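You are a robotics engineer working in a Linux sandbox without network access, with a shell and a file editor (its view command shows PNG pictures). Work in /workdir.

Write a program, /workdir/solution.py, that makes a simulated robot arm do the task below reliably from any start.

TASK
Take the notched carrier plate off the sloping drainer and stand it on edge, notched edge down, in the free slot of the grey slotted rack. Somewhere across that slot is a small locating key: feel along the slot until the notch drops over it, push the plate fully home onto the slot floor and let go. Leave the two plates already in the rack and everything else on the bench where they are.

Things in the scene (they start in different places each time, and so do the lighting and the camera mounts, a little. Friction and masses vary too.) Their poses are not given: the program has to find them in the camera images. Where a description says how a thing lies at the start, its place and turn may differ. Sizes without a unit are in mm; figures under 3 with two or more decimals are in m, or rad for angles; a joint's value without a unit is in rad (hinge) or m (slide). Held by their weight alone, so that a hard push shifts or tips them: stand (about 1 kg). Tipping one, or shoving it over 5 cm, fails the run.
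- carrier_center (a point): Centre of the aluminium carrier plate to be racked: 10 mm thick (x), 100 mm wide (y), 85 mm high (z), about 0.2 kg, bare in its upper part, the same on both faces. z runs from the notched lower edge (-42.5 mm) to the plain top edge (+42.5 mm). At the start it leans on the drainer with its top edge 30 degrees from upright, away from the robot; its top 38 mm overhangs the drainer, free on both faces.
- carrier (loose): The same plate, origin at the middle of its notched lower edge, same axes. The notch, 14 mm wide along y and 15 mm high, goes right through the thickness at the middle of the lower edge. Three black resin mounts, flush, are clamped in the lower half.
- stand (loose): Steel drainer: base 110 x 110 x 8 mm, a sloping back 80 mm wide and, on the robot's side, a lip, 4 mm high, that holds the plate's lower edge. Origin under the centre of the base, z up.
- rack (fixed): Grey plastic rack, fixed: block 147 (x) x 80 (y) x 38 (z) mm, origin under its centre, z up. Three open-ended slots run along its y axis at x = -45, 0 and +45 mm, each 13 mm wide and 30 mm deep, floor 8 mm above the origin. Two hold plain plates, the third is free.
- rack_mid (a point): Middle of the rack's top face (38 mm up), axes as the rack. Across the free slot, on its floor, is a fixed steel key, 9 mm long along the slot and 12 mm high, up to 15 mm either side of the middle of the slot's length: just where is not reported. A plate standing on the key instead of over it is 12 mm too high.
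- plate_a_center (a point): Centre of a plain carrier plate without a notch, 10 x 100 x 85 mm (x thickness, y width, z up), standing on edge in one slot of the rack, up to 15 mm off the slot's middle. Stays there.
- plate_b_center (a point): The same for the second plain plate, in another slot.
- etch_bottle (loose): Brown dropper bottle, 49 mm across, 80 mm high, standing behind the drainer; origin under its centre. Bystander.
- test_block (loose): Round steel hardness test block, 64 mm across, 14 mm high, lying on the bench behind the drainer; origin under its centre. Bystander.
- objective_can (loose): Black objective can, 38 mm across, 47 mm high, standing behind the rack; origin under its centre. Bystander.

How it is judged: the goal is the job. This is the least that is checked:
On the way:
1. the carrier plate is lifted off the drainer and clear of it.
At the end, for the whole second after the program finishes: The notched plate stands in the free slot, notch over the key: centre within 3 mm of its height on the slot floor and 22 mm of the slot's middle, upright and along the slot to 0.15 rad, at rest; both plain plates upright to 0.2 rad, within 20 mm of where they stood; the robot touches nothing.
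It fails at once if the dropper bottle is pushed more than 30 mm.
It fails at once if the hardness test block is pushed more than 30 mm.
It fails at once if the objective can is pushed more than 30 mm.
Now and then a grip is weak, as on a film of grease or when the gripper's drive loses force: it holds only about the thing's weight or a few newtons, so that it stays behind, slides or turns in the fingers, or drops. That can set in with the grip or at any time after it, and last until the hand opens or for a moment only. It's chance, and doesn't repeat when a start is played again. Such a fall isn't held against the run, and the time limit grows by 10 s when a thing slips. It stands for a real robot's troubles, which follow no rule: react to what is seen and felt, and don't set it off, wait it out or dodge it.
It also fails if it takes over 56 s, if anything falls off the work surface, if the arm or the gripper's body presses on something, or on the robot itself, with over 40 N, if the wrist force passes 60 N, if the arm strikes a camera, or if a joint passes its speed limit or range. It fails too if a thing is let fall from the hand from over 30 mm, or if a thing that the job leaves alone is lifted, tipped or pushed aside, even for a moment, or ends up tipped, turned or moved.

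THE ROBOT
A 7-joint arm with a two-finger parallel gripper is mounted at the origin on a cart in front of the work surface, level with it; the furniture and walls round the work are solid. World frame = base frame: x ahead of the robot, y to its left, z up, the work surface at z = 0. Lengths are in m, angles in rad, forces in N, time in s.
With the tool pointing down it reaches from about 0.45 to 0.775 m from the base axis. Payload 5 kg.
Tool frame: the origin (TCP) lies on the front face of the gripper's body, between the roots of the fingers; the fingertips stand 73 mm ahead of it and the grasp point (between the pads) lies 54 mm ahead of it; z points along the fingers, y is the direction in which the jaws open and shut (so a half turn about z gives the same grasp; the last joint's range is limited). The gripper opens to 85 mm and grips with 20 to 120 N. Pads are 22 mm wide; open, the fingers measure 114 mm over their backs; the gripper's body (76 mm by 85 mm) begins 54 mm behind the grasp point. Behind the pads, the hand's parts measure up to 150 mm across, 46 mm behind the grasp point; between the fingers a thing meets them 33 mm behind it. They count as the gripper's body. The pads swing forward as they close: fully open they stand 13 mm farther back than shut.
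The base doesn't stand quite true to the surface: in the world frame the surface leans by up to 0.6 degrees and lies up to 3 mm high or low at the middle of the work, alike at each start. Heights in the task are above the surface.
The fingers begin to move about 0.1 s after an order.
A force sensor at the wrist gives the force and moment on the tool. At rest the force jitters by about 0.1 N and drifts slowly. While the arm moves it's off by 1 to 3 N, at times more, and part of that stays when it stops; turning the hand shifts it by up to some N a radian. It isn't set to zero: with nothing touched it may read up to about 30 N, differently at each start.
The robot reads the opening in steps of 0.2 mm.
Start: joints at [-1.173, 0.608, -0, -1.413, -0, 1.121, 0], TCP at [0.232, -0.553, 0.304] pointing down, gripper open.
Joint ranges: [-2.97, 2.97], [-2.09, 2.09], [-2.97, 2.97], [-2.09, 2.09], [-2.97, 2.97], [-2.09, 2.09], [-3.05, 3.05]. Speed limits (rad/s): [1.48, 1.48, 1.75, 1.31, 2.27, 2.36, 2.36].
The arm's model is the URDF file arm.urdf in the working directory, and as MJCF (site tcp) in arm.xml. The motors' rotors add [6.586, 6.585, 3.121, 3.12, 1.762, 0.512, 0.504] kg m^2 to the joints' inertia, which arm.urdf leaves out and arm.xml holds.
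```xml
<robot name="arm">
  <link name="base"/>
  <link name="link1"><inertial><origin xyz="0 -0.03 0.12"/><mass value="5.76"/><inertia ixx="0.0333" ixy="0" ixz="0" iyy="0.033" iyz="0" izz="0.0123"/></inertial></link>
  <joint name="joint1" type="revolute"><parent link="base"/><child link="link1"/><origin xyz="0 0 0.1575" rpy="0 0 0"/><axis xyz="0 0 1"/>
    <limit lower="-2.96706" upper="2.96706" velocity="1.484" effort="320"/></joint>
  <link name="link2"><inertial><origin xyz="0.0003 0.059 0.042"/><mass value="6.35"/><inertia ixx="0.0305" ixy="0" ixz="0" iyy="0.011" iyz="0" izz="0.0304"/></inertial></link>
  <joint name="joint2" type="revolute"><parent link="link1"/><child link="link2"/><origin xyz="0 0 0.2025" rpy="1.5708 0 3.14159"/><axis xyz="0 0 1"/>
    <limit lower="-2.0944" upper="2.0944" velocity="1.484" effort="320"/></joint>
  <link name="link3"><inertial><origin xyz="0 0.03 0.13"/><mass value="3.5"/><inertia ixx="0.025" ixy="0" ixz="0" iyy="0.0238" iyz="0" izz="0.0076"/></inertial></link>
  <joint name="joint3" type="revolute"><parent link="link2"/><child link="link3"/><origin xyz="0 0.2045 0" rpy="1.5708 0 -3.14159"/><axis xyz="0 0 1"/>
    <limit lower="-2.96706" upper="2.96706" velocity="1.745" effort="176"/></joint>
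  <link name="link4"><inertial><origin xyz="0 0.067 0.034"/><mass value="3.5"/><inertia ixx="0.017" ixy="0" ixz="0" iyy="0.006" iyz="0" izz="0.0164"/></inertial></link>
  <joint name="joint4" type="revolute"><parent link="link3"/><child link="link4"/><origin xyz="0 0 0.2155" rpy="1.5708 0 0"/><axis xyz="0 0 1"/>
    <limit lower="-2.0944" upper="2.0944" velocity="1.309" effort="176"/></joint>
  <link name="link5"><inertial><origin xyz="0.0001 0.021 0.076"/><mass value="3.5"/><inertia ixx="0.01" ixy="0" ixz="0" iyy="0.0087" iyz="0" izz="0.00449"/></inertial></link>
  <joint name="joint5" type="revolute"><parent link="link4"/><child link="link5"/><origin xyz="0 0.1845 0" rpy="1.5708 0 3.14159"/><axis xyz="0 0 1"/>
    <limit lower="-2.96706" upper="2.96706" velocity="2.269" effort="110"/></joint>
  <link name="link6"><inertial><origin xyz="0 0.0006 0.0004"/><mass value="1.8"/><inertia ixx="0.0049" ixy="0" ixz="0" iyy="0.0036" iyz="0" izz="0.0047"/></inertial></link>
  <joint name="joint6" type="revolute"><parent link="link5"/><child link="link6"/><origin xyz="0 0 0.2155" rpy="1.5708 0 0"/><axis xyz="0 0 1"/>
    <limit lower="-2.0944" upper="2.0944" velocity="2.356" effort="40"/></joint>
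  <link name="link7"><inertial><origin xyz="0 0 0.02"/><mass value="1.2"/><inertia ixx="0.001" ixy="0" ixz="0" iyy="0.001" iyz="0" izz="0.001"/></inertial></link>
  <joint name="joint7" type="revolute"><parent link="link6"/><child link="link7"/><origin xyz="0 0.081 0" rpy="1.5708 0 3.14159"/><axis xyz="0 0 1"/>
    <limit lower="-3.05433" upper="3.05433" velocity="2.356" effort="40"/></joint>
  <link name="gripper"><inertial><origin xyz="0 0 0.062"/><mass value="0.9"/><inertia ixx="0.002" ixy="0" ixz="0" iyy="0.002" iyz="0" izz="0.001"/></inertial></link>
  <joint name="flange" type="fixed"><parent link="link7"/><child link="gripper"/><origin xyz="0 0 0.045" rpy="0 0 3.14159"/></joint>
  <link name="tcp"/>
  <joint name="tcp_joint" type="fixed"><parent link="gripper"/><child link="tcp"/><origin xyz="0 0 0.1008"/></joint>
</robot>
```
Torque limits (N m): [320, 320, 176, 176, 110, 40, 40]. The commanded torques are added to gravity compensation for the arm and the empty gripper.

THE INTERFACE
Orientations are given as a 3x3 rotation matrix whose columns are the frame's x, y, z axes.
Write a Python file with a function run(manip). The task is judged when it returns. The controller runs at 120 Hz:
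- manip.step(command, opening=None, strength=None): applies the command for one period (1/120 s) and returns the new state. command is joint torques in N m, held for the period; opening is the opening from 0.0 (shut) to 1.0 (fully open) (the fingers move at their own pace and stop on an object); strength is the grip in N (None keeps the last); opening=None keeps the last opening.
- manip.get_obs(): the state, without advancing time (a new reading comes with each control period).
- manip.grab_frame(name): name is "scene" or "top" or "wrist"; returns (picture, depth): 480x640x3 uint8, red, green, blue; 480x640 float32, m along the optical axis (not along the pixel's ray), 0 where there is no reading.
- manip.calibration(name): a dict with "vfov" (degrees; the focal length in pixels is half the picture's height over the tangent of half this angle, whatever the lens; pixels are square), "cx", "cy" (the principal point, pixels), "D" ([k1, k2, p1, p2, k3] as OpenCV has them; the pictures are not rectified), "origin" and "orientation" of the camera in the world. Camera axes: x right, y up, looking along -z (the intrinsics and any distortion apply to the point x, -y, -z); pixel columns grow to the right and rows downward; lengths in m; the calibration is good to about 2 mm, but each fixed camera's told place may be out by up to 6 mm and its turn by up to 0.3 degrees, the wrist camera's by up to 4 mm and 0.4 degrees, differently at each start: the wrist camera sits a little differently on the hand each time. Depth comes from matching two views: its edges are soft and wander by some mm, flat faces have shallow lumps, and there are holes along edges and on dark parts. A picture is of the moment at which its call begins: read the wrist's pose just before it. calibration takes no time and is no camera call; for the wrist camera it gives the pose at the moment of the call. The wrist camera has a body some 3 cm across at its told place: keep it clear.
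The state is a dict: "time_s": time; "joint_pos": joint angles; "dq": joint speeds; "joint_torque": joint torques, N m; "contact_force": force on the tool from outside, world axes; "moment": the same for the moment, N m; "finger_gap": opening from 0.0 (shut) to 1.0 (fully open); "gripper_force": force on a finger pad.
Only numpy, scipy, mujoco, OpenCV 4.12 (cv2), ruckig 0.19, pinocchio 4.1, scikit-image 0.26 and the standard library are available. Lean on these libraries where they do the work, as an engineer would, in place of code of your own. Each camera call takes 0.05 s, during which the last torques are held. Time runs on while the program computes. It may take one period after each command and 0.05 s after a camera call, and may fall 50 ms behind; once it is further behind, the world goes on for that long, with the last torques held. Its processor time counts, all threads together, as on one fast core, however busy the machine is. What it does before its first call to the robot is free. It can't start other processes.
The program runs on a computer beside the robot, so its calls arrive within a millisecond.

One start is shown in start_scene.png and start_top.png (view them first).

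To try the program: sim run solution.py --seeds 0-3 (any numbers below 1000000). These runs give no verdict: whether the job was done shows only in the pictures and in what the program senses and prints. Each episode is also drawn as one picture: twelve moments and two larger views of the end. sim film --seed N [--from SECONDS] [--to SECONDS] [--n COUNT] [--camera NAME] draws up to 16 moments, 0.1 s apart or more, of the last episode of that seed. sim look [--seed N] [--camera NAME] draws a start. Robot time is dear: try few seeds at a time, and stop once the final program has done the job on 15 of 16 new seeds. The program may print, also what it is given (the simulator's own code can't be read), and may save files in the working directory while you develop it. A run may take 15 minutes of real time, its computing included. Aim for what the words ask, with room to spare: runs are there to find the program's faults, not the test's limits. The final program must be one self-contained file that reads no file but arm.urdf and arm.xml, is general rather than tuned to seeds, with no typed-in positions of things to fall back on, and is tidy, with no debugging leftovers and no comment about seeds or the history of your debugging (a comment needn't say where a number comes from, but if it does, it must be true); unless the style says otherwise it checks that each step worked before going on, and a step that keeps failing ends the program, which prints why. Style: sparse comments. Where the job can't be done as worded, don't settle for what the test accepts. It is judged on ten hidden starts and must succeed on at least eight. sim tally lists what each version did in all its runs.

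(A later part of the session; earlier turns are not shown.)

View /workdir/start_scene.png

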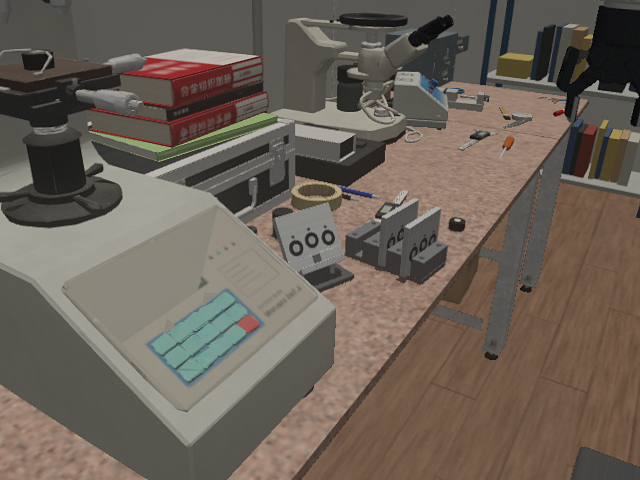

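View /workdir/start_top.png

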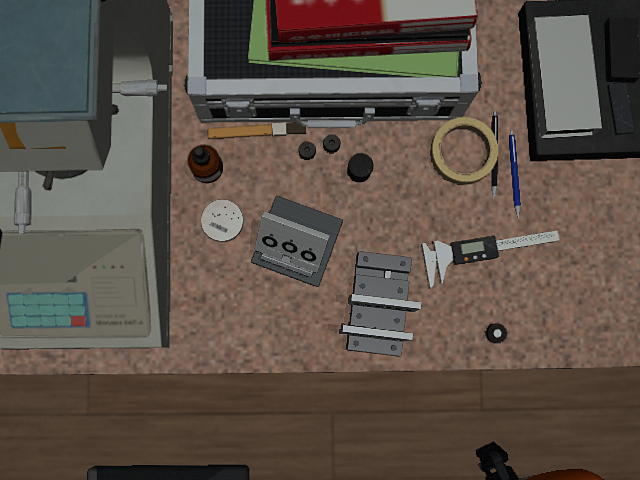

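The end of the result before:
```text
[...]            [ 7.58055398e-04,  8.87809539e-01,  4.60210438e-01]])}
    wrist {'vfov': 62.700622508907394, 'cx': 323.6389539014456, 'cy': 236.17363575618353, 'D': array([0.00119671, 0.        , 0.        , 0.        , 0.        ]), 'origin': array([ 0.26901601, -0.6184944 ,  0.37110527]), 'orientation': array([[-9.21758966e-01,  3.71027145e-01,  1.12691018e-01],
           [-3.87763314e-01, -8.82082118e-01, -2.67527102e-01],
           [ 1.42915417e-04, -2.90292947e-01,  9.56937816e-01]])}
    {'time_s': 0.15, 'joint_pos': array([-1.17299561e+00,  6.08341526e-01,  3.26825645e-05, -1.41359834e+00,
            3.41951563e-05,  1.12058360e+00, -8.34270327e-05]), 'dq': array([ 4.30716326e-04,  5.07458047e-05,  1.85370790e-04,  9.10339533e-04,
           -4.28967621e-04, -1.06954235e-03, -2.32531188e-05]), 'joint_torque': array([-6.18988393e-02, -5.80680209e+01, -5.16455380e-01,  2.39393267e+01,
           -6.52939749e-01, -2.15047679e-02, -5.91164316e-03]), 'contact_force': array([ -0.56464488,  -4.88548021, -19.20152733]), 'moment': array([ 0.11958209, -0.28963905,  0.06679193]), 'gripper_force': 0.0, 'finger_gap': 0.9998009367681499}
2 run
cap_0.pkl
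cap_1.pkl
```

```bash
cd /workdir; cat > lib.py <<'E'
import numpy as np,cv2,pickle,mujoco
np.set_printoptions(precision=4,suppress=True,linewidth=150)
def cloud(c,dep):
    f=240/np.tan(np.radians(c['vfov'])/2);K=np.array([[f,0,c['cx']],[0,f,c['cy']],[0,0,1]])
    u,v=np.meshgrid(np.arange(640),np.arange(480))
    n=cv2.undistortPoints(np.stack([u,v],-1).reshape(-1,1,2).astype(np.float32),K,c['D']).reshape(480,640,2)
    P=np.stack([n[...,0]*dep,-n[...,1]*dep,-dep],-1)
    return P@c['orientation'].T+c['origin']
def col(z,lo,hi,ok):
    im=cv2.applyColorMap(np.clip((z-lo)/(hi-lo)*255,0,255).astype(np.uint8),cv2.COLORMAP_TURBO);im[~ok]=0;return im
E
python -c "
from lib import *
D=pickle.load(open('d/cap_0.pkl','rb'))
rows=[]
for n in('top','scene','wrist'):
    c,im,dep=D[n];P=cloud(c,dep)
    rows.append(np.hstack([im[...,::-1],col(P[...,2],-.01,.12 if n!='wrist' else .35,dep>0)]))
    if n=='top':
        for uv in[(250,285),(385,270),(100,100),(100,250),(165,60),(330,60),(330,20),(560,80),(220,135),(330,340),(0,300)]: print(uv,P[uv[1],uv[0]])
        a=rows[0]; cv2.imwrite('z.png',cv2.resize(np.hstack([a[170:350,190:450],a[170:350,830:1090]]),None,fx=3,fy=3,interpolation=0))
cv2.imwrite('m.png',np.vstack(rows))
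m=mujoco.MjModel.from_xml_path('arm.xml');d=mujoco.MjData(m);d.qpos[:]=D['obs']['joint_pos'];mujoco.mj_forward(m,d)
R=d.site_xmat[0].reshape(3,3);p=d.site_xpos[0];c=D['wrist'][0]
print(p,R,R.T@(c['origin']-p),R.T@c['orientation'],sep='\n')
"
```

View /workdir/m.png

View /workdir/z.png

```text
(250, 285) [ 0.4941 -0.2087  0.0074]
(385, 270) [ 0.5081 -0.4103  0.0478]
(100, 100) [ 0.6307 -0.1247  0.6081]
(100, 250) [ 0.5372 -0.0231  0.1846]
(165, 60) [ 0.7887 -0.1158  0.2023]
(330, 60) [ 0.7911 -0.3375  0.1685]
(330, 20) [ 0.8209 -0.3377  0.2478]
(560, 80) [ 0.7717 -0.6706  0.1035]
(220, 135) [ 0.7074 -0.1766  0.0931]
(330, 340) [ 0.4079 -0.3269  0.0008]
(0, 300) [ 0.4221 -0.3149  1.4047]
[ 0.2324 -0.5529  0.3034]
[[ 0.3875 -0.9219 -0.0004]
 [-0.9219 -0.3875  0.0009]
 [-0.001  -0.     -1.    ]]
[ 0.0746 -0.0084 -0.0677]
[[ 0.0003  0.9572  0.2893]
 [ 1.     -0.0003 -0.0002]
 [-0.0002  0.2893 -0.9572]]
```

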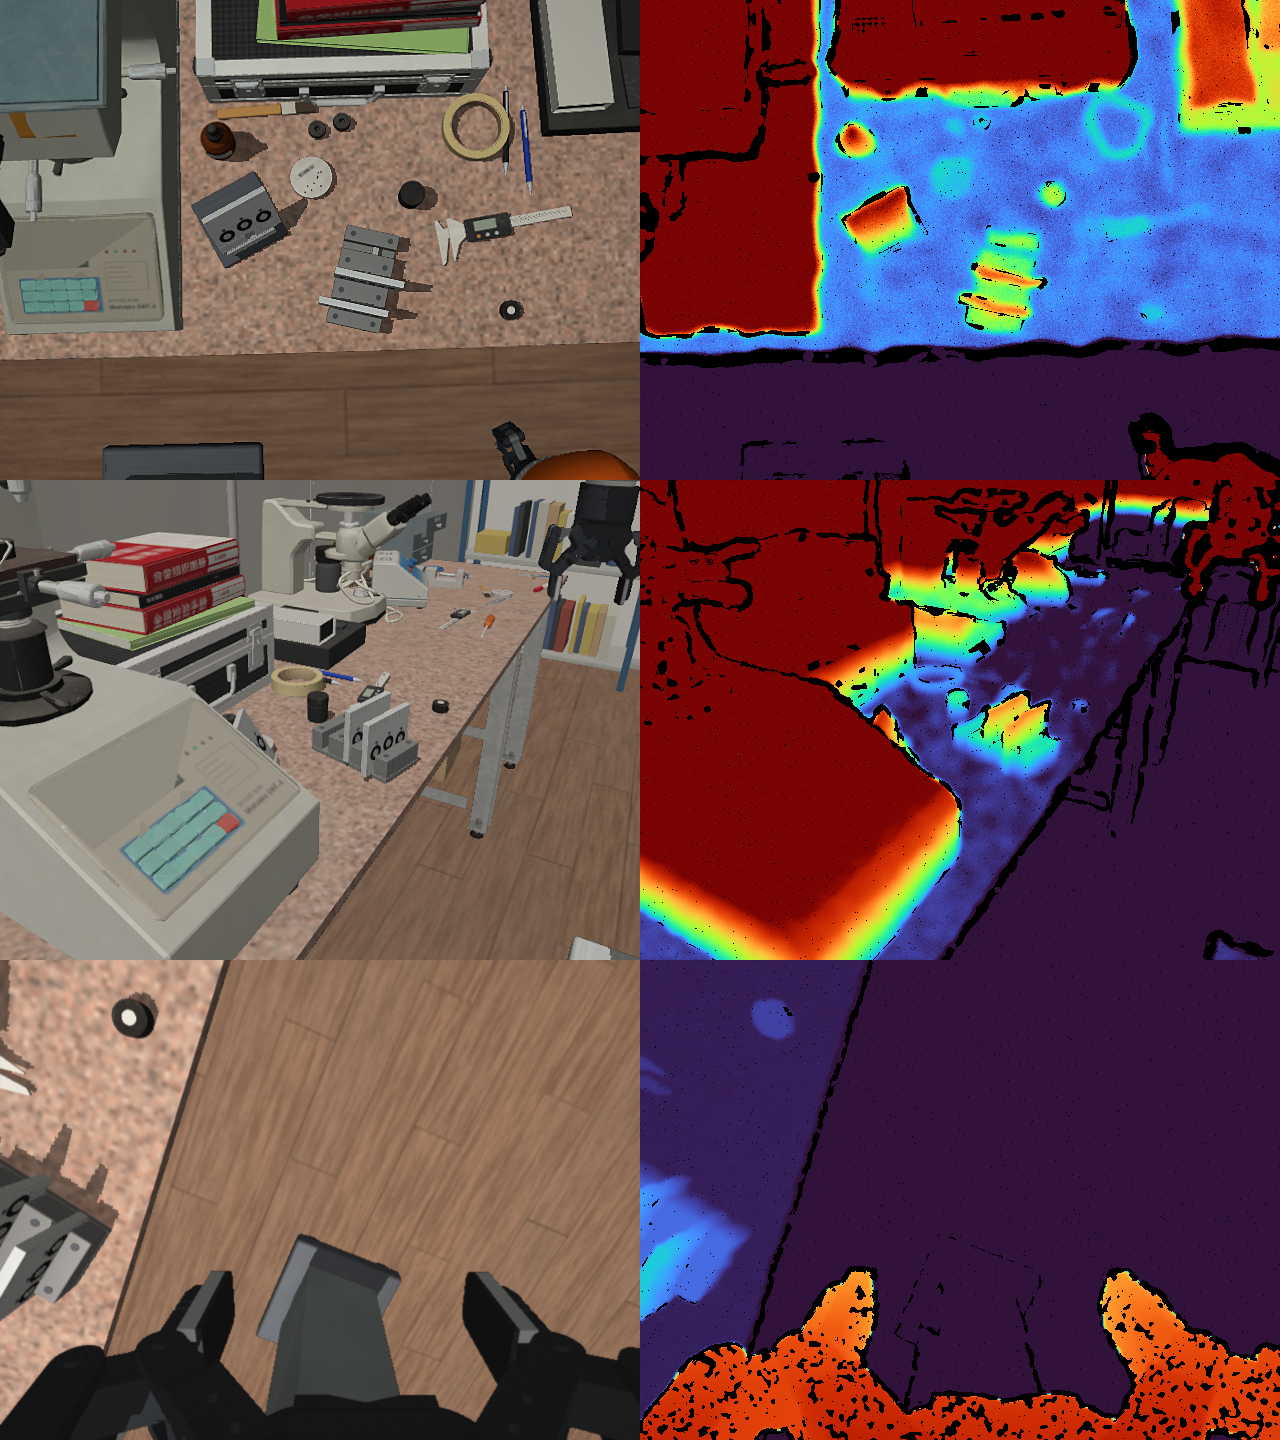

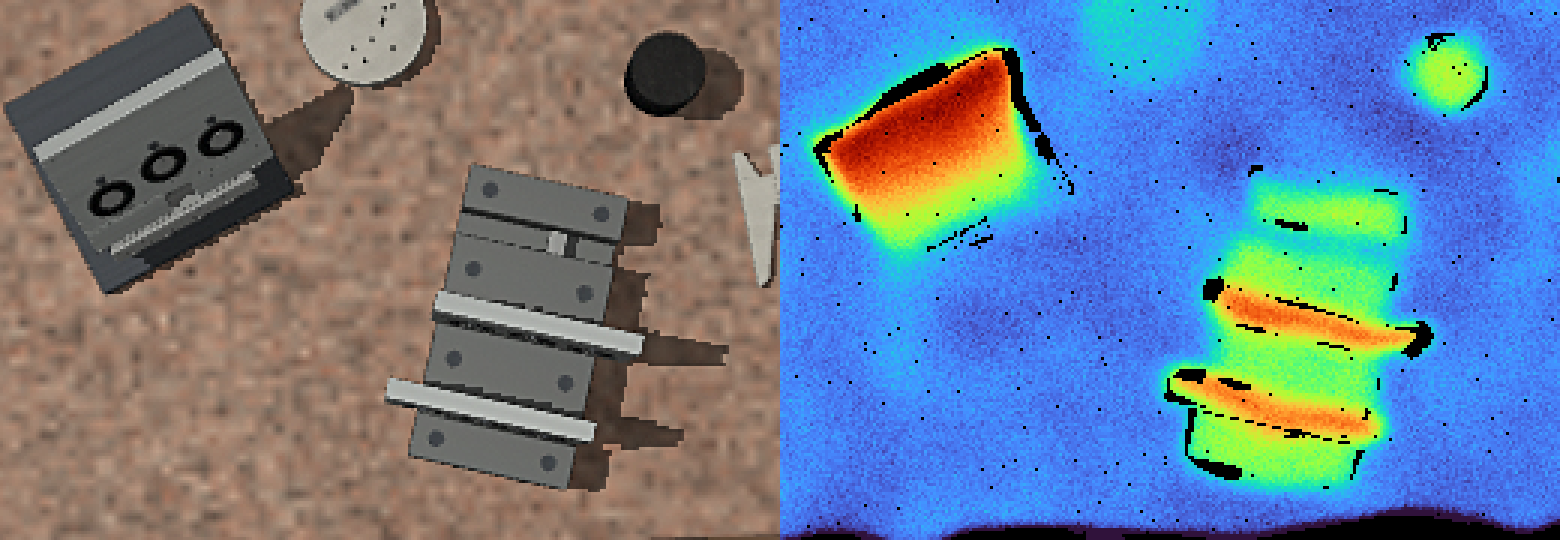

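```bash
cd /workdir; python -c "
from lib import *
D=pickle.load(open('d/cap_0.pkl','rb'));D1=pickle.load(open('d/cap_1.pkl','rb'))
P=np.vstack([cloud(E[n][0],E[n][2])[E[n][2]>0] for n in('top','scene') for E in (D,D1)])
ys=np.arange(-.2,.06,.02)
print('     ',' '.join('%5.2f'%y for y in ys))
for x in np.arange(.4,.95,.02):
    Q=P[(P[:,0]>x)&(P[:,0]<x+.02)]
    print('%.2f '%x,' '.join('%5.2f'%np.max(np.r_[0,Q[(Q[:,1]>y)&(Q[:,1]<y+.02),2]]) for y in ys))
ims=[]
for a,b in((0,2),(1,2)):
  im=np.zeros((700,700,3),np.uint8);Q=P[(P[:,0]>.3)&(P[:,0]<1)&(P[:,1]>-.5)&(P[:,1]<.2)&(P[:,2]>-.02)&(P[:,2]<.67)]
  o=1-a;Q=Q[np.argsort(Q[:,o]*(-1))]
  u=((Q[:,a]-(.3,-.5)[a])*1000).astype(int);v=(675-Q[:,2]*1000).astype(int)
  im[v,u]=col(Q[:,o][None],(.3,-.5)[o],(1,.2)[o],np.ones((1,len(Q)),bool))[0];ims.append(im)
cv2.imwrite('m.png',np.hstack(ims))
"; sim film --seed 2 --n 2
```

View /workdir/m.png

```text
      -0.20 -0.18 -0.16 -0.14 -0.12 -0.10 -0.08 -0.06 -0.04 -0.02 -0.00  0.02  0.04
0.40   0.02  0.02  0.01  0.02  0.02  0.04  0.07  0.09  0.10  0.10  0.10  0.10  0.10
0.42   0.05  0.03  0.02  0.09  0.12  0.13  0.13  0.13  0.13  0.13  0.13  0.14  0.14
0.44   0.07  0.07  0.08  0.10  0.14  0.14  0.15  0.15  0.14  0.14  0.15  0.15  0.15
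0.46   0.10  0.08  0.09  0.11  0.15  0.16  0.16  0.16  0.16  0.16  0.16  0.16  0.16
0.48   0.11  0.10  0.03  0.11  0.17  0.17  0.16  0.17  0.17  0.17  0.17  0.17  0.17
0.50   0.10  0.07  0.11  0.13  0.18  0.18  0.18  0.18  0.18  0.54  0.50  0.18  0.18
0.52   0.04  0.03  0.02  0.15  0.19  0.19  0.19  0.19  0.19  0.55  0.49  0.42  0.35
0.54   0.08  0.11  0.03  0.15  0.19  0.20  0.20  0.20  0.20  0.55  0.34  0.38  0.35
0.56   0.10  0.12  0.14  0.17  0.20  0.21  0.21  0.21  0.21  0.21  0.36  0.35  0.31
0.58   0.12  0.13  0.16  0.17  0.21  0.51  0.51  0.50  0.50  0.51  0.36  0.35  0.31
0.60   0.11  0.15  0.16  0.18  0.61  0.61  0.61  0.61  0.59  0.54  0.51  0.35  0.31
0.62   0.14  0.14  0.02  0.62  0.62  0.62  0.62  0.62  0.62  0.56  0.40  0.41  0.35
0.64   0.13  0.02  0.02  0.62  0.62  0.62  0.62  0.62  0.62  0.35  0.35  0.35  0.35
0.66   0.09  0.07  0.02  0.62  0.62  0.62  0.62  0.62  0.62  0.42  0.42  0.36  0.35
0.68   0.12  0.12  0.10  0.62  0.62  0.62  0.62  0.62  0.62  0.42  0.42  0.42  0.42
0.70   0.12  0.12  0.17  0.62  0.62  0.62  0.62  0.62  0.62  0.42  0.37  0.41  0.40
0.72   0.15  0.33  0.34  0.62  0.62  0.62  0.62  0.62  0.62  0.41  0.41  0.40  0.35
0.74   0.16  0.33  0.34  0.34  0.55  0.43  0.39  0.41  0.41  0.36  0.39  0.35  0.22
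0.76   0.33  0.33  0.33  0.33  0.51  0.42  0.40  0.41  0.40  0.41  0.39  0.21  0.22
0.78   0.33  0.33  0.33  0.33  0.45  0.41  0.41  0.40  0.41  0.39  0.29  0.22  0.00
0.80   0.33  0.32  0.26  0.33  0.39  0.40  0.41  0.41  0.41  0.38  0.29  0.22  0.00
0.82   0.32  0.23  0.32  0.38  0.38  0.00  0.00  0.00  0.00  0.00  0.00  0.00  0.00
0.84   0.31  0.32  0.39  0.39  0.29  0.00  0.00  0.00  0.00  0.00  0.00  0.00  0.00
0.86   0.31  0.33  0.33  0.05  0.23  0.00  0.00  0.00  0.00  0.00  0.00  0.00  0.00
0.88   0.24  0.39  0.15  0.05  0.18  0.00  0.00  0.00  0.00  0.00  0.00  0.00  0.00
0.90   0.39  0.00  0.12  0.05  0.12  0.00  0.00  0.00  0.00  0.00  0.00  0.00  0.00
0.92   0.21  0.00  0.00  0.03  0.07  0.00  0.00  0.00  0.00  0.00  0.00  0.00  0.00
0.94   0.00  0.00  0.00  0.02  0.02  0.00  0.00  0.00  0.00  0.00  0.00  0.00  0.00
picture: /workdir/pics/part_0_2.png
```

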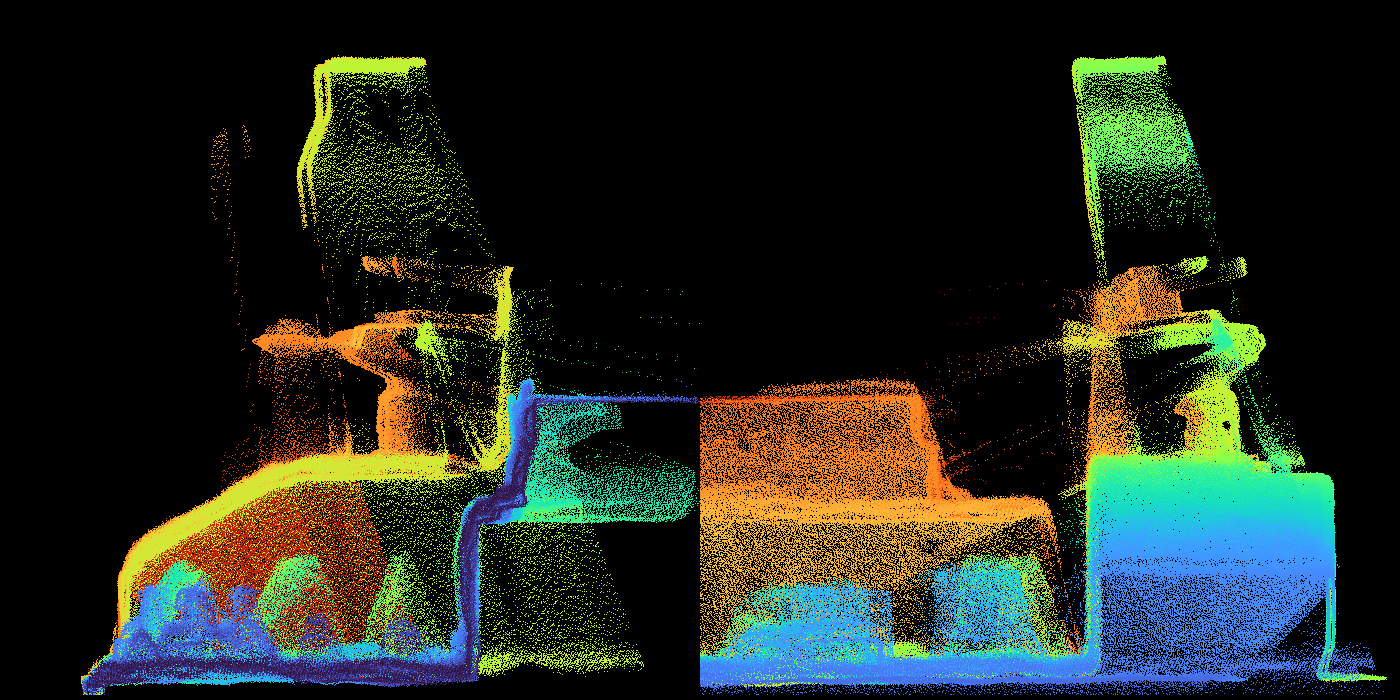

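```bash
cd /workdir; cat > base.py <<'E'
import cv2
import mujoco
import numpy as np
from scipy.spatial.transform import Rotation

cv2.setNumThreads(1)
DT = 1 / 120
MM = 1e-3
SPEED_LIMIT = np.array([1.48, 1.48, 1.75, 1.31, 2.27, 2.36, 2.36])

def pose(p=(0, 0, 0), rotvec=(0, 0, 0)):
    T = np.eye(4)
    T[:3, :3] = cv2.Rodrigues(np.array(rotvec, float))[0]
    T[:3, 3] = p
    return T
def inv(T): return np.linalg.inv(T)
def apply(T, points): return points @ T[:3, :3].T + T[:3, 3]
def turn(Ra, Rb): return Rotation.from_matrix(Rb @ Ra.T).as_rotvec()
DOWN = np.array([[0, -1, 0, 0], [-1, 0, 0, 0], [0, 0, -1, 0], [0, 0, 0, 1.0]])

class Arm:
    def __init__(s, manip):
        s.model = mujoco.MjModel.from_xml_path('arm.xml'); s.data = mujoco.MjData(s.model)
        s.manip = manip; s.obs = manip.get_obs(); s.q = s.obs['joint_pos'].copy(); s.dq=np.zeros(7)
        s.bias = np.zeros(7); s.log=[]; s.opening=None
    def fk(s, q):
        s.data.qpos[:] = q; mujoco.mj_kinematics(s.model, s.data); mujoco.mj_comPos(s.model, s.data)
        T = np.eye(4); T[:3, :3] = s.data.site_xmat[0].reshape(3, 3); T[:3, 3] = s.data.site_xpos[0]
        J = np.zeros((6, 7)); mujoco.mj_jacSite(s.model, s.data, J[:3], J[3:], 0)
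        return T, J
    def ik(s, goal, q, n=30):
        q = q.copy()
        for _ in range(n):
            T, J = s.fk(q)
            e = np.r_[goal[:3, 3] - T[:3, 3], turn(T[:3, :3], goal[:3, :3])]
            if np.abs(e).max() < 1e-6: break
            J[:, 2] = 0
            d = J.T @ np.linalg.solve(J @ J.T + 1e-5 * np.eye(6), e)
            q += d * min(1, .3 / np.abs(d).max())
        return q
    def step(s, q):
        dq = (q - s.q) / DT; ddq = (dq - s.dq) / DT
        o = s.obs; e = s.q - o['joint_pos']
        s.data.qpos[:] = o['joint_pos']; s.data.qvel[:] = 0; mujoco.mj_forward(s.model, s.data); g = s.data.qfrc_bias.copy()
        s.data.qvel[:] = s.dq; mujoco.mj_forward(s.model, s.data)
        M = np.zeros((7, 7)); mujoco.mj_fullM(s.model, M, s.data.qM)
        s.bias += M @ e * 4000 * DT
        tau = M @ (ddq + 900 * e + 55 * ((dq+s.dq)/2 - o['dq'])) + s.data.qfrc_bias - g + s.bias
        s.log.append(np.r_[o['time_s'], e, dq, tau, tau-M@ddq-s.data.qfrc_bias+g, o['contact_force'], o['moment'],o['finger_gap']])
        s.q, s.dq = q, dq
        s.obs = s.manip.step(tau, s.opening)
    def move(s, goal):
        A = s.fk(s.q)[0]; r = turn(A[:3, :3], goal[:3, :3]); d = goal[:3, 3] - A[:3, 3]
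        n = int(max(np.linalg.norm(d) / .2, np.linalg.norm(r) / .8, .7) / DT)
        for u in np.arange(1, n + 1) / n:
            w = u**3 * (10 - 15 * u + 6 * u * u)
            T = pose(A[:3, 3] + w * d, w * r); T[:3, :3] = T[:3, :3] @ A[:3, :3]
            s.step(s.ik(T, s.q, 3))
    def hold(s, t):
        for _ in range(int(t / DT)): s.step(s.q)
E
cat base.py - > probe.py <<'E'
import pickle,time
def run(m):
    a=Arm(m); D={'views':[]}
    for n in('top','scene'): D[n]=(m.calibration(n),)+tuple(m.grab_frame(n))
    a.obs=m.get_obs()
    def snap():
        a.hold(.3); o=a.obs; c=m.calibration('wrist'); D['views'].append((a.fk(o['joint_pos'])[0],c)+tuple(m.grab_frame('wrist'))); a.obs=m.get_obs()
    for p,yaw,tilt in [((.52,-.38,.26),1.4,0),((.53,-.38,.22),0,0),((.53,-.38,.18),-.3,0),((.53,-.27,.23),0,0),((.52,-.28,.2),0,.2)]:
        a.move(pose(p,(0,0,yaw))@pose(rotvec=(0,tilt,0))@DOWN); snap()
    a.opening=0; a.hold(1.2); snap()
    D['log']=np.array(a.log)
    pickle.dump(D,open('d/probe_%d.pkl'%int(abs(D['top'][0]['origin'][0])*1e5),'wb'))
E
sim run probe.py --seeds 2; ls d
```

```text
seed 2: stopped at 0.10 s: the program stopped with an error, or used up its computing time (0.1 s)
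  peaks (forces smoothed over 0.04 s; joint_speed as a share of its limit): {'wrist_N': 0.02, 'joint_speed': 0.0}
  printed:
    Traceback (most recent call last):
      File "/workdir/probe.py", line 69, in run
        a.move(pose(p,(0,0,yaw))@pose(rotvec=(0,tilt,0))@DOWN); snap()
        ~~~~~~^^^^^^^^^^^^^^^^^^^^^^^^^^^^^^^^^^^^^^^^^^^^^^^^
      File "/workdir/probe.py", line 58, in move
        s.step(s.ik(T, s.q, 3))
        ~~~~~~^^^^^^^^^^^^^^^^^
      File "/workdir/probe.py", line 46, in step
        M = np.zeros((7, 7)); mujoco.mj_fullM(s.model, M, s.data.qM)
                              ~~~~~~~~~~~~~~~^^^^^^^^^^^^^^^^^^^^^^^
    TypeError: mj_fullM(): incompatible function arguments. The following argument types are supported:
        1. (m: mujoco._structs.MjModel, d: mujoco._structs.MjData, dst: typing.Annotated[numpy.typing.NDArray[numpy.float64], "[m, n]", "flags.writeable", "flags.c_contiguous"]) -> None
    
    Invoked with: <mujoco._structs.MjModel object at 0x7f608612d1b0>, array([[0., 0., 0., 0., 0., 0., 0.],
           [0., 0., 0., 0., 0., 0., 0.],
           [0., 0., 0., 0., 0., 0., 0.],
           [0., 0., 0., 0., 0., 0., 0.],
           [0., 0., 0., 0., 0., 0., 0.],
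           [0., 0., 0., 0., 0., 0., 0.],
           [0., 0., 0., 0., 0., 0., 0.]]), array([ 9.33002149e+00,  1.01813226e+01,  1.26307689e-02,  4.17076570e+00,
            4.96712472e-02,  1.56226900e+00,  4.17553600e+00, -4.21206506e-03,
           -1.13308934e+00,  1.17070662e-02,  1.80920971e+00, -1.88580625e-02,
            1.29230981e-01,  2.36447738e-02,  1.52188376e-01,  5.63751448e-01,
           -3.43655400e-07, -1.02482450e-01,  5.88595018e-07,  1.95511256e-03,
            8.97220748e-07,  5.06000000e-01, -7.34641021e-09,  8.70236276e-04,
           -8.90440777e-09, -1.64231048e-03, -2.00255992e-08, -1.99999906e-03])
1 run
cap_0.pkl
cap_1.pkl
```

```bash
cd /workdir; sed -i 's/mj_fullM(s.model, M, s.data.qM)/mj_fullM(s.model, s.data, M)/' base.py probe.py; sim run probe.py --seeds 2; python -c "
from lib import *
import glob
D=pickle.load(open(glob.glob('d/probe*')[0],'rb'))
rows=[np.hstack([im[...,::-1],col(cloud(c,dep)[...,2],-.01,.12,dep>0)]) for T,c,im,dep in D['views']]
cv2.imwrite('m.png',np.vstack(rows[:3]));cv2.imwrite('z.png',np.vstack(rows[3:]))
L=D['log'];np.set_printoptions(precision=2,linewidth=220)
for r in L[::24]: print('%.2f'%r[0],r[1:8]*1e3,r[8:15],r[22:29],r[29:36])
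print(np.diff(L[:,0]).max())
"
```

View /workdir/m.png

View /workdir/z.png

```text
seed 2: ran (10.23 s)
  peaks (forces smoothed over 0.04 s; joint_speed as a share of its limit): {'wrist_N': 2.87, 'joint_speed': 0.64}
seed 2 drawn, picture: /workdir/pics/film_4_2.png
1 run
0.10 [ 0.04  0.03  0.07 -0.   -0.01  0.02 -0.04] [ 0. -0.  0. -0.  0. -0. -0.] [ 1.17 -0.18  0.55 -0.19  0.16  0.04 -0.01] [ -0.49  -4.92 -19.29   0.12  -0.29   0.07   1.  ]
0.30 [ 0.01 -0.05  0.02  0.05 -0.06  0.01  0.01] [ 0.11 -0.01  0.   -0.04  0.   -0.03 -0.09] [ 0.27 -0.69  0.04  0.38 -0.11  0.01 -0.02] [ -1.66  -5.46 -19.33   0.11  -0.24   0.06   1.  ]
0.50 [ 0.01 -0.01 -0.06 -0.01 -0.04 -0.03 -0.06] [ 0.33 -0.01  0.   -0.09  0.   -0.08 -0.26] [ 1.05 -0.29  0.13 -0.13 -0.11 -0.06 -0.13] [ -1.75  -6.16 -19.13   0.12  -0.21   0.07   1.  ]
0.70 [ 0.01 -0.02 -0.04  0.02 -0.08 -0.01 -0.02] [ 0.53  0.04  0.   -0.05  0.   -0.09 -0.41] [ 2.47 -0.53  0.09 -0.05 -0.04 -0.01 -0.14] [ -0.26  -5.14 -18.45   0.16  -0.22   0.05   1.  ]
0.90 [-0.01  0.04 -0.04  0.02  0.05 -0.03 -0.03] [ 0.62  0.14  0.    0.1  -0.   -0.04 -0.49] [ 1.14  0.37 -0.15  0.45 -0.04 -0.06 -0.17] [  0.11  -6.39 -18.75   0.24  -0.22   0.05   1.  ]
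1.10 [-0.03  0.   -0.    0.02  0.04  0.05  0.  ] [ 0.55  0.22  0.    0.25 -0.    0.03 -0.48] [ 2.4   0.27  0.1   0.62  0.17 -0.   -0.19] [  0.3   -5.06 -18.71   0.3   -0.22   0.04   1.  ]
1.30 [-0.01  0.02  0.02  0.06  0.02  0.04 -0.01] [ 0.38  0.21  0.    0.28 -0.    0.07 -0.37] [ 1.16  0.92 -0.07  0.64  0.1   0.04 -0.19] [  0.63  -5.66 -19.81   0.34  -0.17   0.02   1.  ]
1.50 [-0.02  0.06  0.06  0.03  0.01 -0.03  0.03] [ 0.17  0.11  0.    0.16 -0.    0.05 -0.18] [ 1.47  1.16  0.32  0.22 -0.03 -0.   -0.11] [  0.97  -4.75 -19.9    0.35  -0.15   0.02   1.  ]
1.70 [-0.06 -0.02  0.05 -0.02 -0.01  0.    0.08] [ 0.02  0.01  0.    0.02 -0.    0.01 -0.02] [ 0.75 -0.61  0.14  0.14 -0.03  0.01 -0.04] [ -0.09  -4.63 -19.32   0.35  -0.12   0.01   1.  ]
1.90 [-0.11 -0.   -0.01 -0.06 -0.   -0.    0.07] [0. 0. 0. 0. 0. 0. 0.] [-0.82  0.36  0.08 -0.19 -0.03 -0.01  0.01] [ -0.74  -4.9  -19.47   0.33  -0.09   0.     1.  ]
2.15 [ 0.03 -0.03  0.09 -0.12  0.18 -0.02 -0.04] [ 0.  0.  0.  0.  0. -0.  0.] [ 0.22 -0.1   0.63 -0.71  0.62  0.02 -0.05] [ -0.82  -5.42 -19.33   0.3   -0.09   0.01   1.  ]
2.35 [ 0.01  0.02  0.01  0.06 -0.07  0.02  0.06] [ 0.    0.01  0.    0.   -0.   -0.01  0.28] [-0.2   0.16 -0.19 -0.17  0.07  0.02  0.14] [ -0.71  -4.73 -18.9    0.31  -0.08   0.02   1.  ]
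2.55 [-0.04 -0.06  0.01  0.01 -0.04  0.03  0.24] [ 0.01  0.04  0.    0.   -0.   -0.03  0.79] [-0.73  0.84 -0.22 -0.35 -0.   -0.    0.33] [ -1.14  -5.09 -18.61   0.31  -0.12   0.02   1.  ]
2.75 [-0.02  0.   -0.05  0.04  0.01 -0.01  0.26] [ 0.01  0.06  0.    0.   -0.   -0.05  1.26] [-0.17 -0.23 -0.04 -0.23  0.01 -0.02  0.5 ] [ -0.64  -4.   -19.74   0.29  -0.17   0.03   1.  ]
2.95 [ 0.03  0.    0.02 -0.03  0.03  0.01  0.26] [ 0.01  0.07  0.    0.01 -0.   -0.06  1.5 ] [-0.17 -0.45 -0.49  0.08  0.01  0.    0.65] [ -0.68  -5.2  -18.92   0.23  -0.23   0.05   1.  ]
3.15 [-0.06  0.03 -0.04 -0.03 -0.03  0.03  0.13] [ 0.01  0.07  0.    0.01 -0.   -0.06  1.44] [-0.89  0.1  -0.39  0.16 -0.15 -0.02  0.63] [  0.09  -5.31 -18.62   0.15  -0.28   0.07   1.  ]
3.35 [-0.   -0.06 -0.01  0.02  0.05  0.03 -0.02] [ 0.01  0.05  0.    0.01 -0.   -0.04  1.09] [ 0.09 -0.33  0.23  0.1  -0.1  -0.02  0.47] [  0.23  -5.7  -18.77   0.08  -0.3    0.07   1.  ]
3.55 [ 0.07 -0.04  0.02  0.04 -0.01 -0.03 -0.2 ] [ 0.    0.03  0.    0.   -0.   -0.02  0.57] [ 0.93 -0.07  0.18  0.21  0.02 -0.03  0.28] [ -0.21  -4.81 -19.15   0.03  -0.3    0.07   1.  ]
3.75 [-0.06 -0.02  0.02 -0.02 -0.05 -0.06 -0.26] [ 0.    0.01  0.    0.   -0.   -0.    0.11] [ 0.07  0.12  0.2  -0.29  0.04 -0.04  0.09] [ -0.83  -4.98 -18.93   0.01  -0.3    0.08   1.  ]
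3.95 [ 0.   -0.02 -0.07  0.01  0.01 -0.04 -0.2 ] [0. 0. 0. 0. 0. 0. 0.] [ 0.02  0.52 -0.62  0.18 -0.11 -0.01 -0.01] [ -0.66  -4.83 -18.6    0.01  -0.3    0.08   1.  ]
4.15 [ 0.01 -0.01  0.02  0.03 -0.   -0.   -0.06] [0. 0. 0. 0. 0. 0. 0.] [ 0.08  1.62  0.26 -0.23  0.12  0.   -0.  ] [ -0.74  -4.97 -18.71   0.02  -0.28   0.08   1.  ]
4.40 [-0.07 -0.   -0.03  0.08  0.03  0.01  0.02] [-0.    0.07  0.   -0.03 -0.   -0.1   0.44] [-0.66  0.71 -0.23  0.16 -0.11 -0.04  0.1 ] [ -0.76  -5.05 -18.35   0.    -0.29   0.08   1.  ]
4.60 [-0.05 -0.03  0.02 -0.01  0.02  0.01  0.22] [ 0.    0.14  0.   -0.04 -0.   -0.18  0.8 ] [-0.18 -0.01 -0.12 -0.29  0.08 -0.05  0.33] [ -0.1   -5.27 -18.74  -0.03  -0.3    0.08   1.  ]
4.80 [-0.01  0.   -0.   -0.   -0.03 -0.01  0.05] [ 0.    0.05  0.   -0.01 -0.   -0.07  0.29] [-0.83  0.85 -0.27  0.04 -0.03 -0.03  0.16] [ -0.23  -4.81 -20.36  -0.07  -0.29   0.06   1.  ]
5.00 [ 0.01 -0.04  0.01 -0.04  0.05 -0.   -0.22] [0. 0. 0. 0. 0. 0. 0.] [-0.2  -0.92 -0.    0.38  0.17 -0.05 -0.01] [ -0.43  -5.21 -19.13  -0.08  -0.28   0.08   1.  ]
5.20 [ 0.02 -0.04  0.    0.05 -0.03  0.05 -0.07] [0. 0. 0. 0. 0. 0. 0.] [ 0.57 -0.19 -0.12 -0.03 -0.01  0.04  0.06] [ -0.47  -5.06 -19.25  -0.07  -0.27   0.08   1.  ]
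5.45 [-0.1   0.02 -0.08 -0.02 -0.01 -0.   -0.07] [ 0.2  -0.29  0.   -0.34  0.   -0.05 -0.23] [-0.03 -0.22 -0.48 -0.6   0.03 -0.04 -0.03] [ -0.92  -8.32 -20.79  -0.21  -0.28   0.07   1.  ]
5.65 [ 0.08  0.02 -0.04 -0.04  0.01 -0.04 -0.09] [ 0.41 -0.48  0.   -0.5   0.   -0.02 -0.39] [ 1.7  -1.49 -0.22 -0.37  0.18 -0.04 -0.15] [ -1.02  -4.58 -19.52  -0.01  -0.29   0.08   1.  ]
5.85 [ 0.04 -0.08 -0.02 -0.06  0.04  0.04 -0.01] [ 0.16 -0.16  0.   -0.15  0.    0.01 -0.13] [ 0.1  -1.92 -0.16 -0.36  0.1   0.02 -0.05] [ -0.89  -3.03 -17.95   0.16  -0.29   0.09   1.  ]
6.05 [-0.06  0.04  0.03  0.11  0.02  0.07  0.16] [0. 0. 0. 0. 0. 0. 0.] [-0.1   0.26 -0.1  -0.17  0.03  0.01  0.05] [ -0.8   -5.12 -19.11   0.01  -0.3    0.08   1.  ]
6.25 [-0.    0.05  0.02  0.02  0.01  0.03  0.08] [0. 0. 0. 0. 0. 0. 0.] [ 0.04  0.39 -0.23 -0.18  0.23 -0.01  0.01] [ -0.32  -5.18 -19.28   0.01  -0.3    0.08   1.  ]
6.50 [ 0.02  0.03  0.09  0.13 -0.06  0.01  0.01] [ 0.02  0.16  0.    0.16 -0.16  0.26  0.1 ] [ 1.02  1.39  0.32 -0.13 -0.11  0.15  0.  ] [ -0.79  -5.19 -18.5    0.03  -0.31   0.08   1.  ]
6.70 [ 0.01 -0.    0.1   0.08 -0.04  0.15  0.03] [ 0.03  0.32  0.    0.31 -0.25  0.48  0.15] [ 0.44  0.99  0.25  0.59 -0.15  0.2   0.02] [  0.08  -4.53 -20.07   0.02  -0.39   0.07   1.  ]
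6.90 [-0.    0.01  0.01  0.    0.03 -0.03  0.06] [ 0.01  0.12  0.    0.12 -0.08  0.17  0.05] [-0.76  0.46 -0.12  0.02 -0.01  0.05  0.11] [ -0.39  -5.29 -19.82   0.03  -0.49   0.07   1.  ]
7.10 [ 0.04 -0.    0.05 -0.03  0.01 -0.13 -0.04] [0. 0. 0. 0. 0. 0. 0.] [-0.58 -0.07 -0.4  -0.04 -0.07  0.    0.04] [ -0.77  -5.16 -18.99   0.03  -0.47   0.07   1.  ]
7.30 [ 0.01 -0.01  0.05 -0.07 -0.02 -0.07 -0.01] [0. 0. 0. 0. 0. 0. 0.] [ 0.92 -0.09  0.34 -0.2  -0.04  0.   -0.01] [ -0.65  -5.18 -18.9    0.02  -0.48   0.07   1.  ]
7.55 [ 0.    0.01  0.07 -0.06  0.08  0.1   0.05] [0. 0. 0. 0. 0. 0. 0.] [ 0.12 -0.11  0.11 -0.1   0.05  0.12  0.07] [ -0.63  -5.15 -19.05   0.02  -0.48   0.07   0.91]
7.75 [-0.03  0.03  0.01 -0.01  0.07  0.05 -0.07] [0. 0. 0. 0. 0. 0. 0.] [-0.66  0.39  0.16 -0.14  0.2   0.01 -0.06] [ -0.64  -4.98 -19.33   0.03  -0.48   0.07   0.58]
7.95 [ 0.03 -0.01 -0.01 -0.02 -0.01  0.02  0.02] [0. 0. 0. 0. 0. 0. 0.] [ 0.3  -0.27 -0.19  0.1   0.14  0.01  0.01] [ -0.58  -5.09 -19.15   0.03  -0.49   0.07   0.2 ]
8.15 [-0.02 -0.01  0.    0.04  0.04 -0.01  0.01] [0. 0. 0. 0. 0. 0. 0.] [-0.42 -0.23 -0.    0.22  0.19 -0.03  0.02] [ -0.43  -4.89 -19.1    0.03  -0.48   0.07   0.  ]
8.35 [-0.04  0.04  0.04  0.03  0.02 -0.01 -0.01] [0. 0. 0. 0. 0. 0. 0.] [-0.33 -0.75  0.1   0.03  0.05 -0.04  0.  ] [ -0.51  -4.99 -18.94   0.03  -0.47   0.06   0.  ]
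8.55 [-0.05  0.03 -0.02  0.01 -0.05 -0.05  0.  ] [0. 0. 0. 0. 0. 0. 0.] [-1.2  -1.07 -0.17  0.47 -0.2  -0.01 -0.04] [ -0.46  -5.15 -19.19   0.02  -0.48   0.07   0.  ]
8.75 [ 0.02 -0.05  0.02  0.02  0.02  0.03  0.03] [0. 0. 0. 0. 0. 0. 0.] [ 0.78 -0.53 -0.    0.28  0.11  0.04  0.06] [ -0.52  -5.02 -19.39   0.04  -0.47   0.06   0.  ]
0.05840000000000023
```

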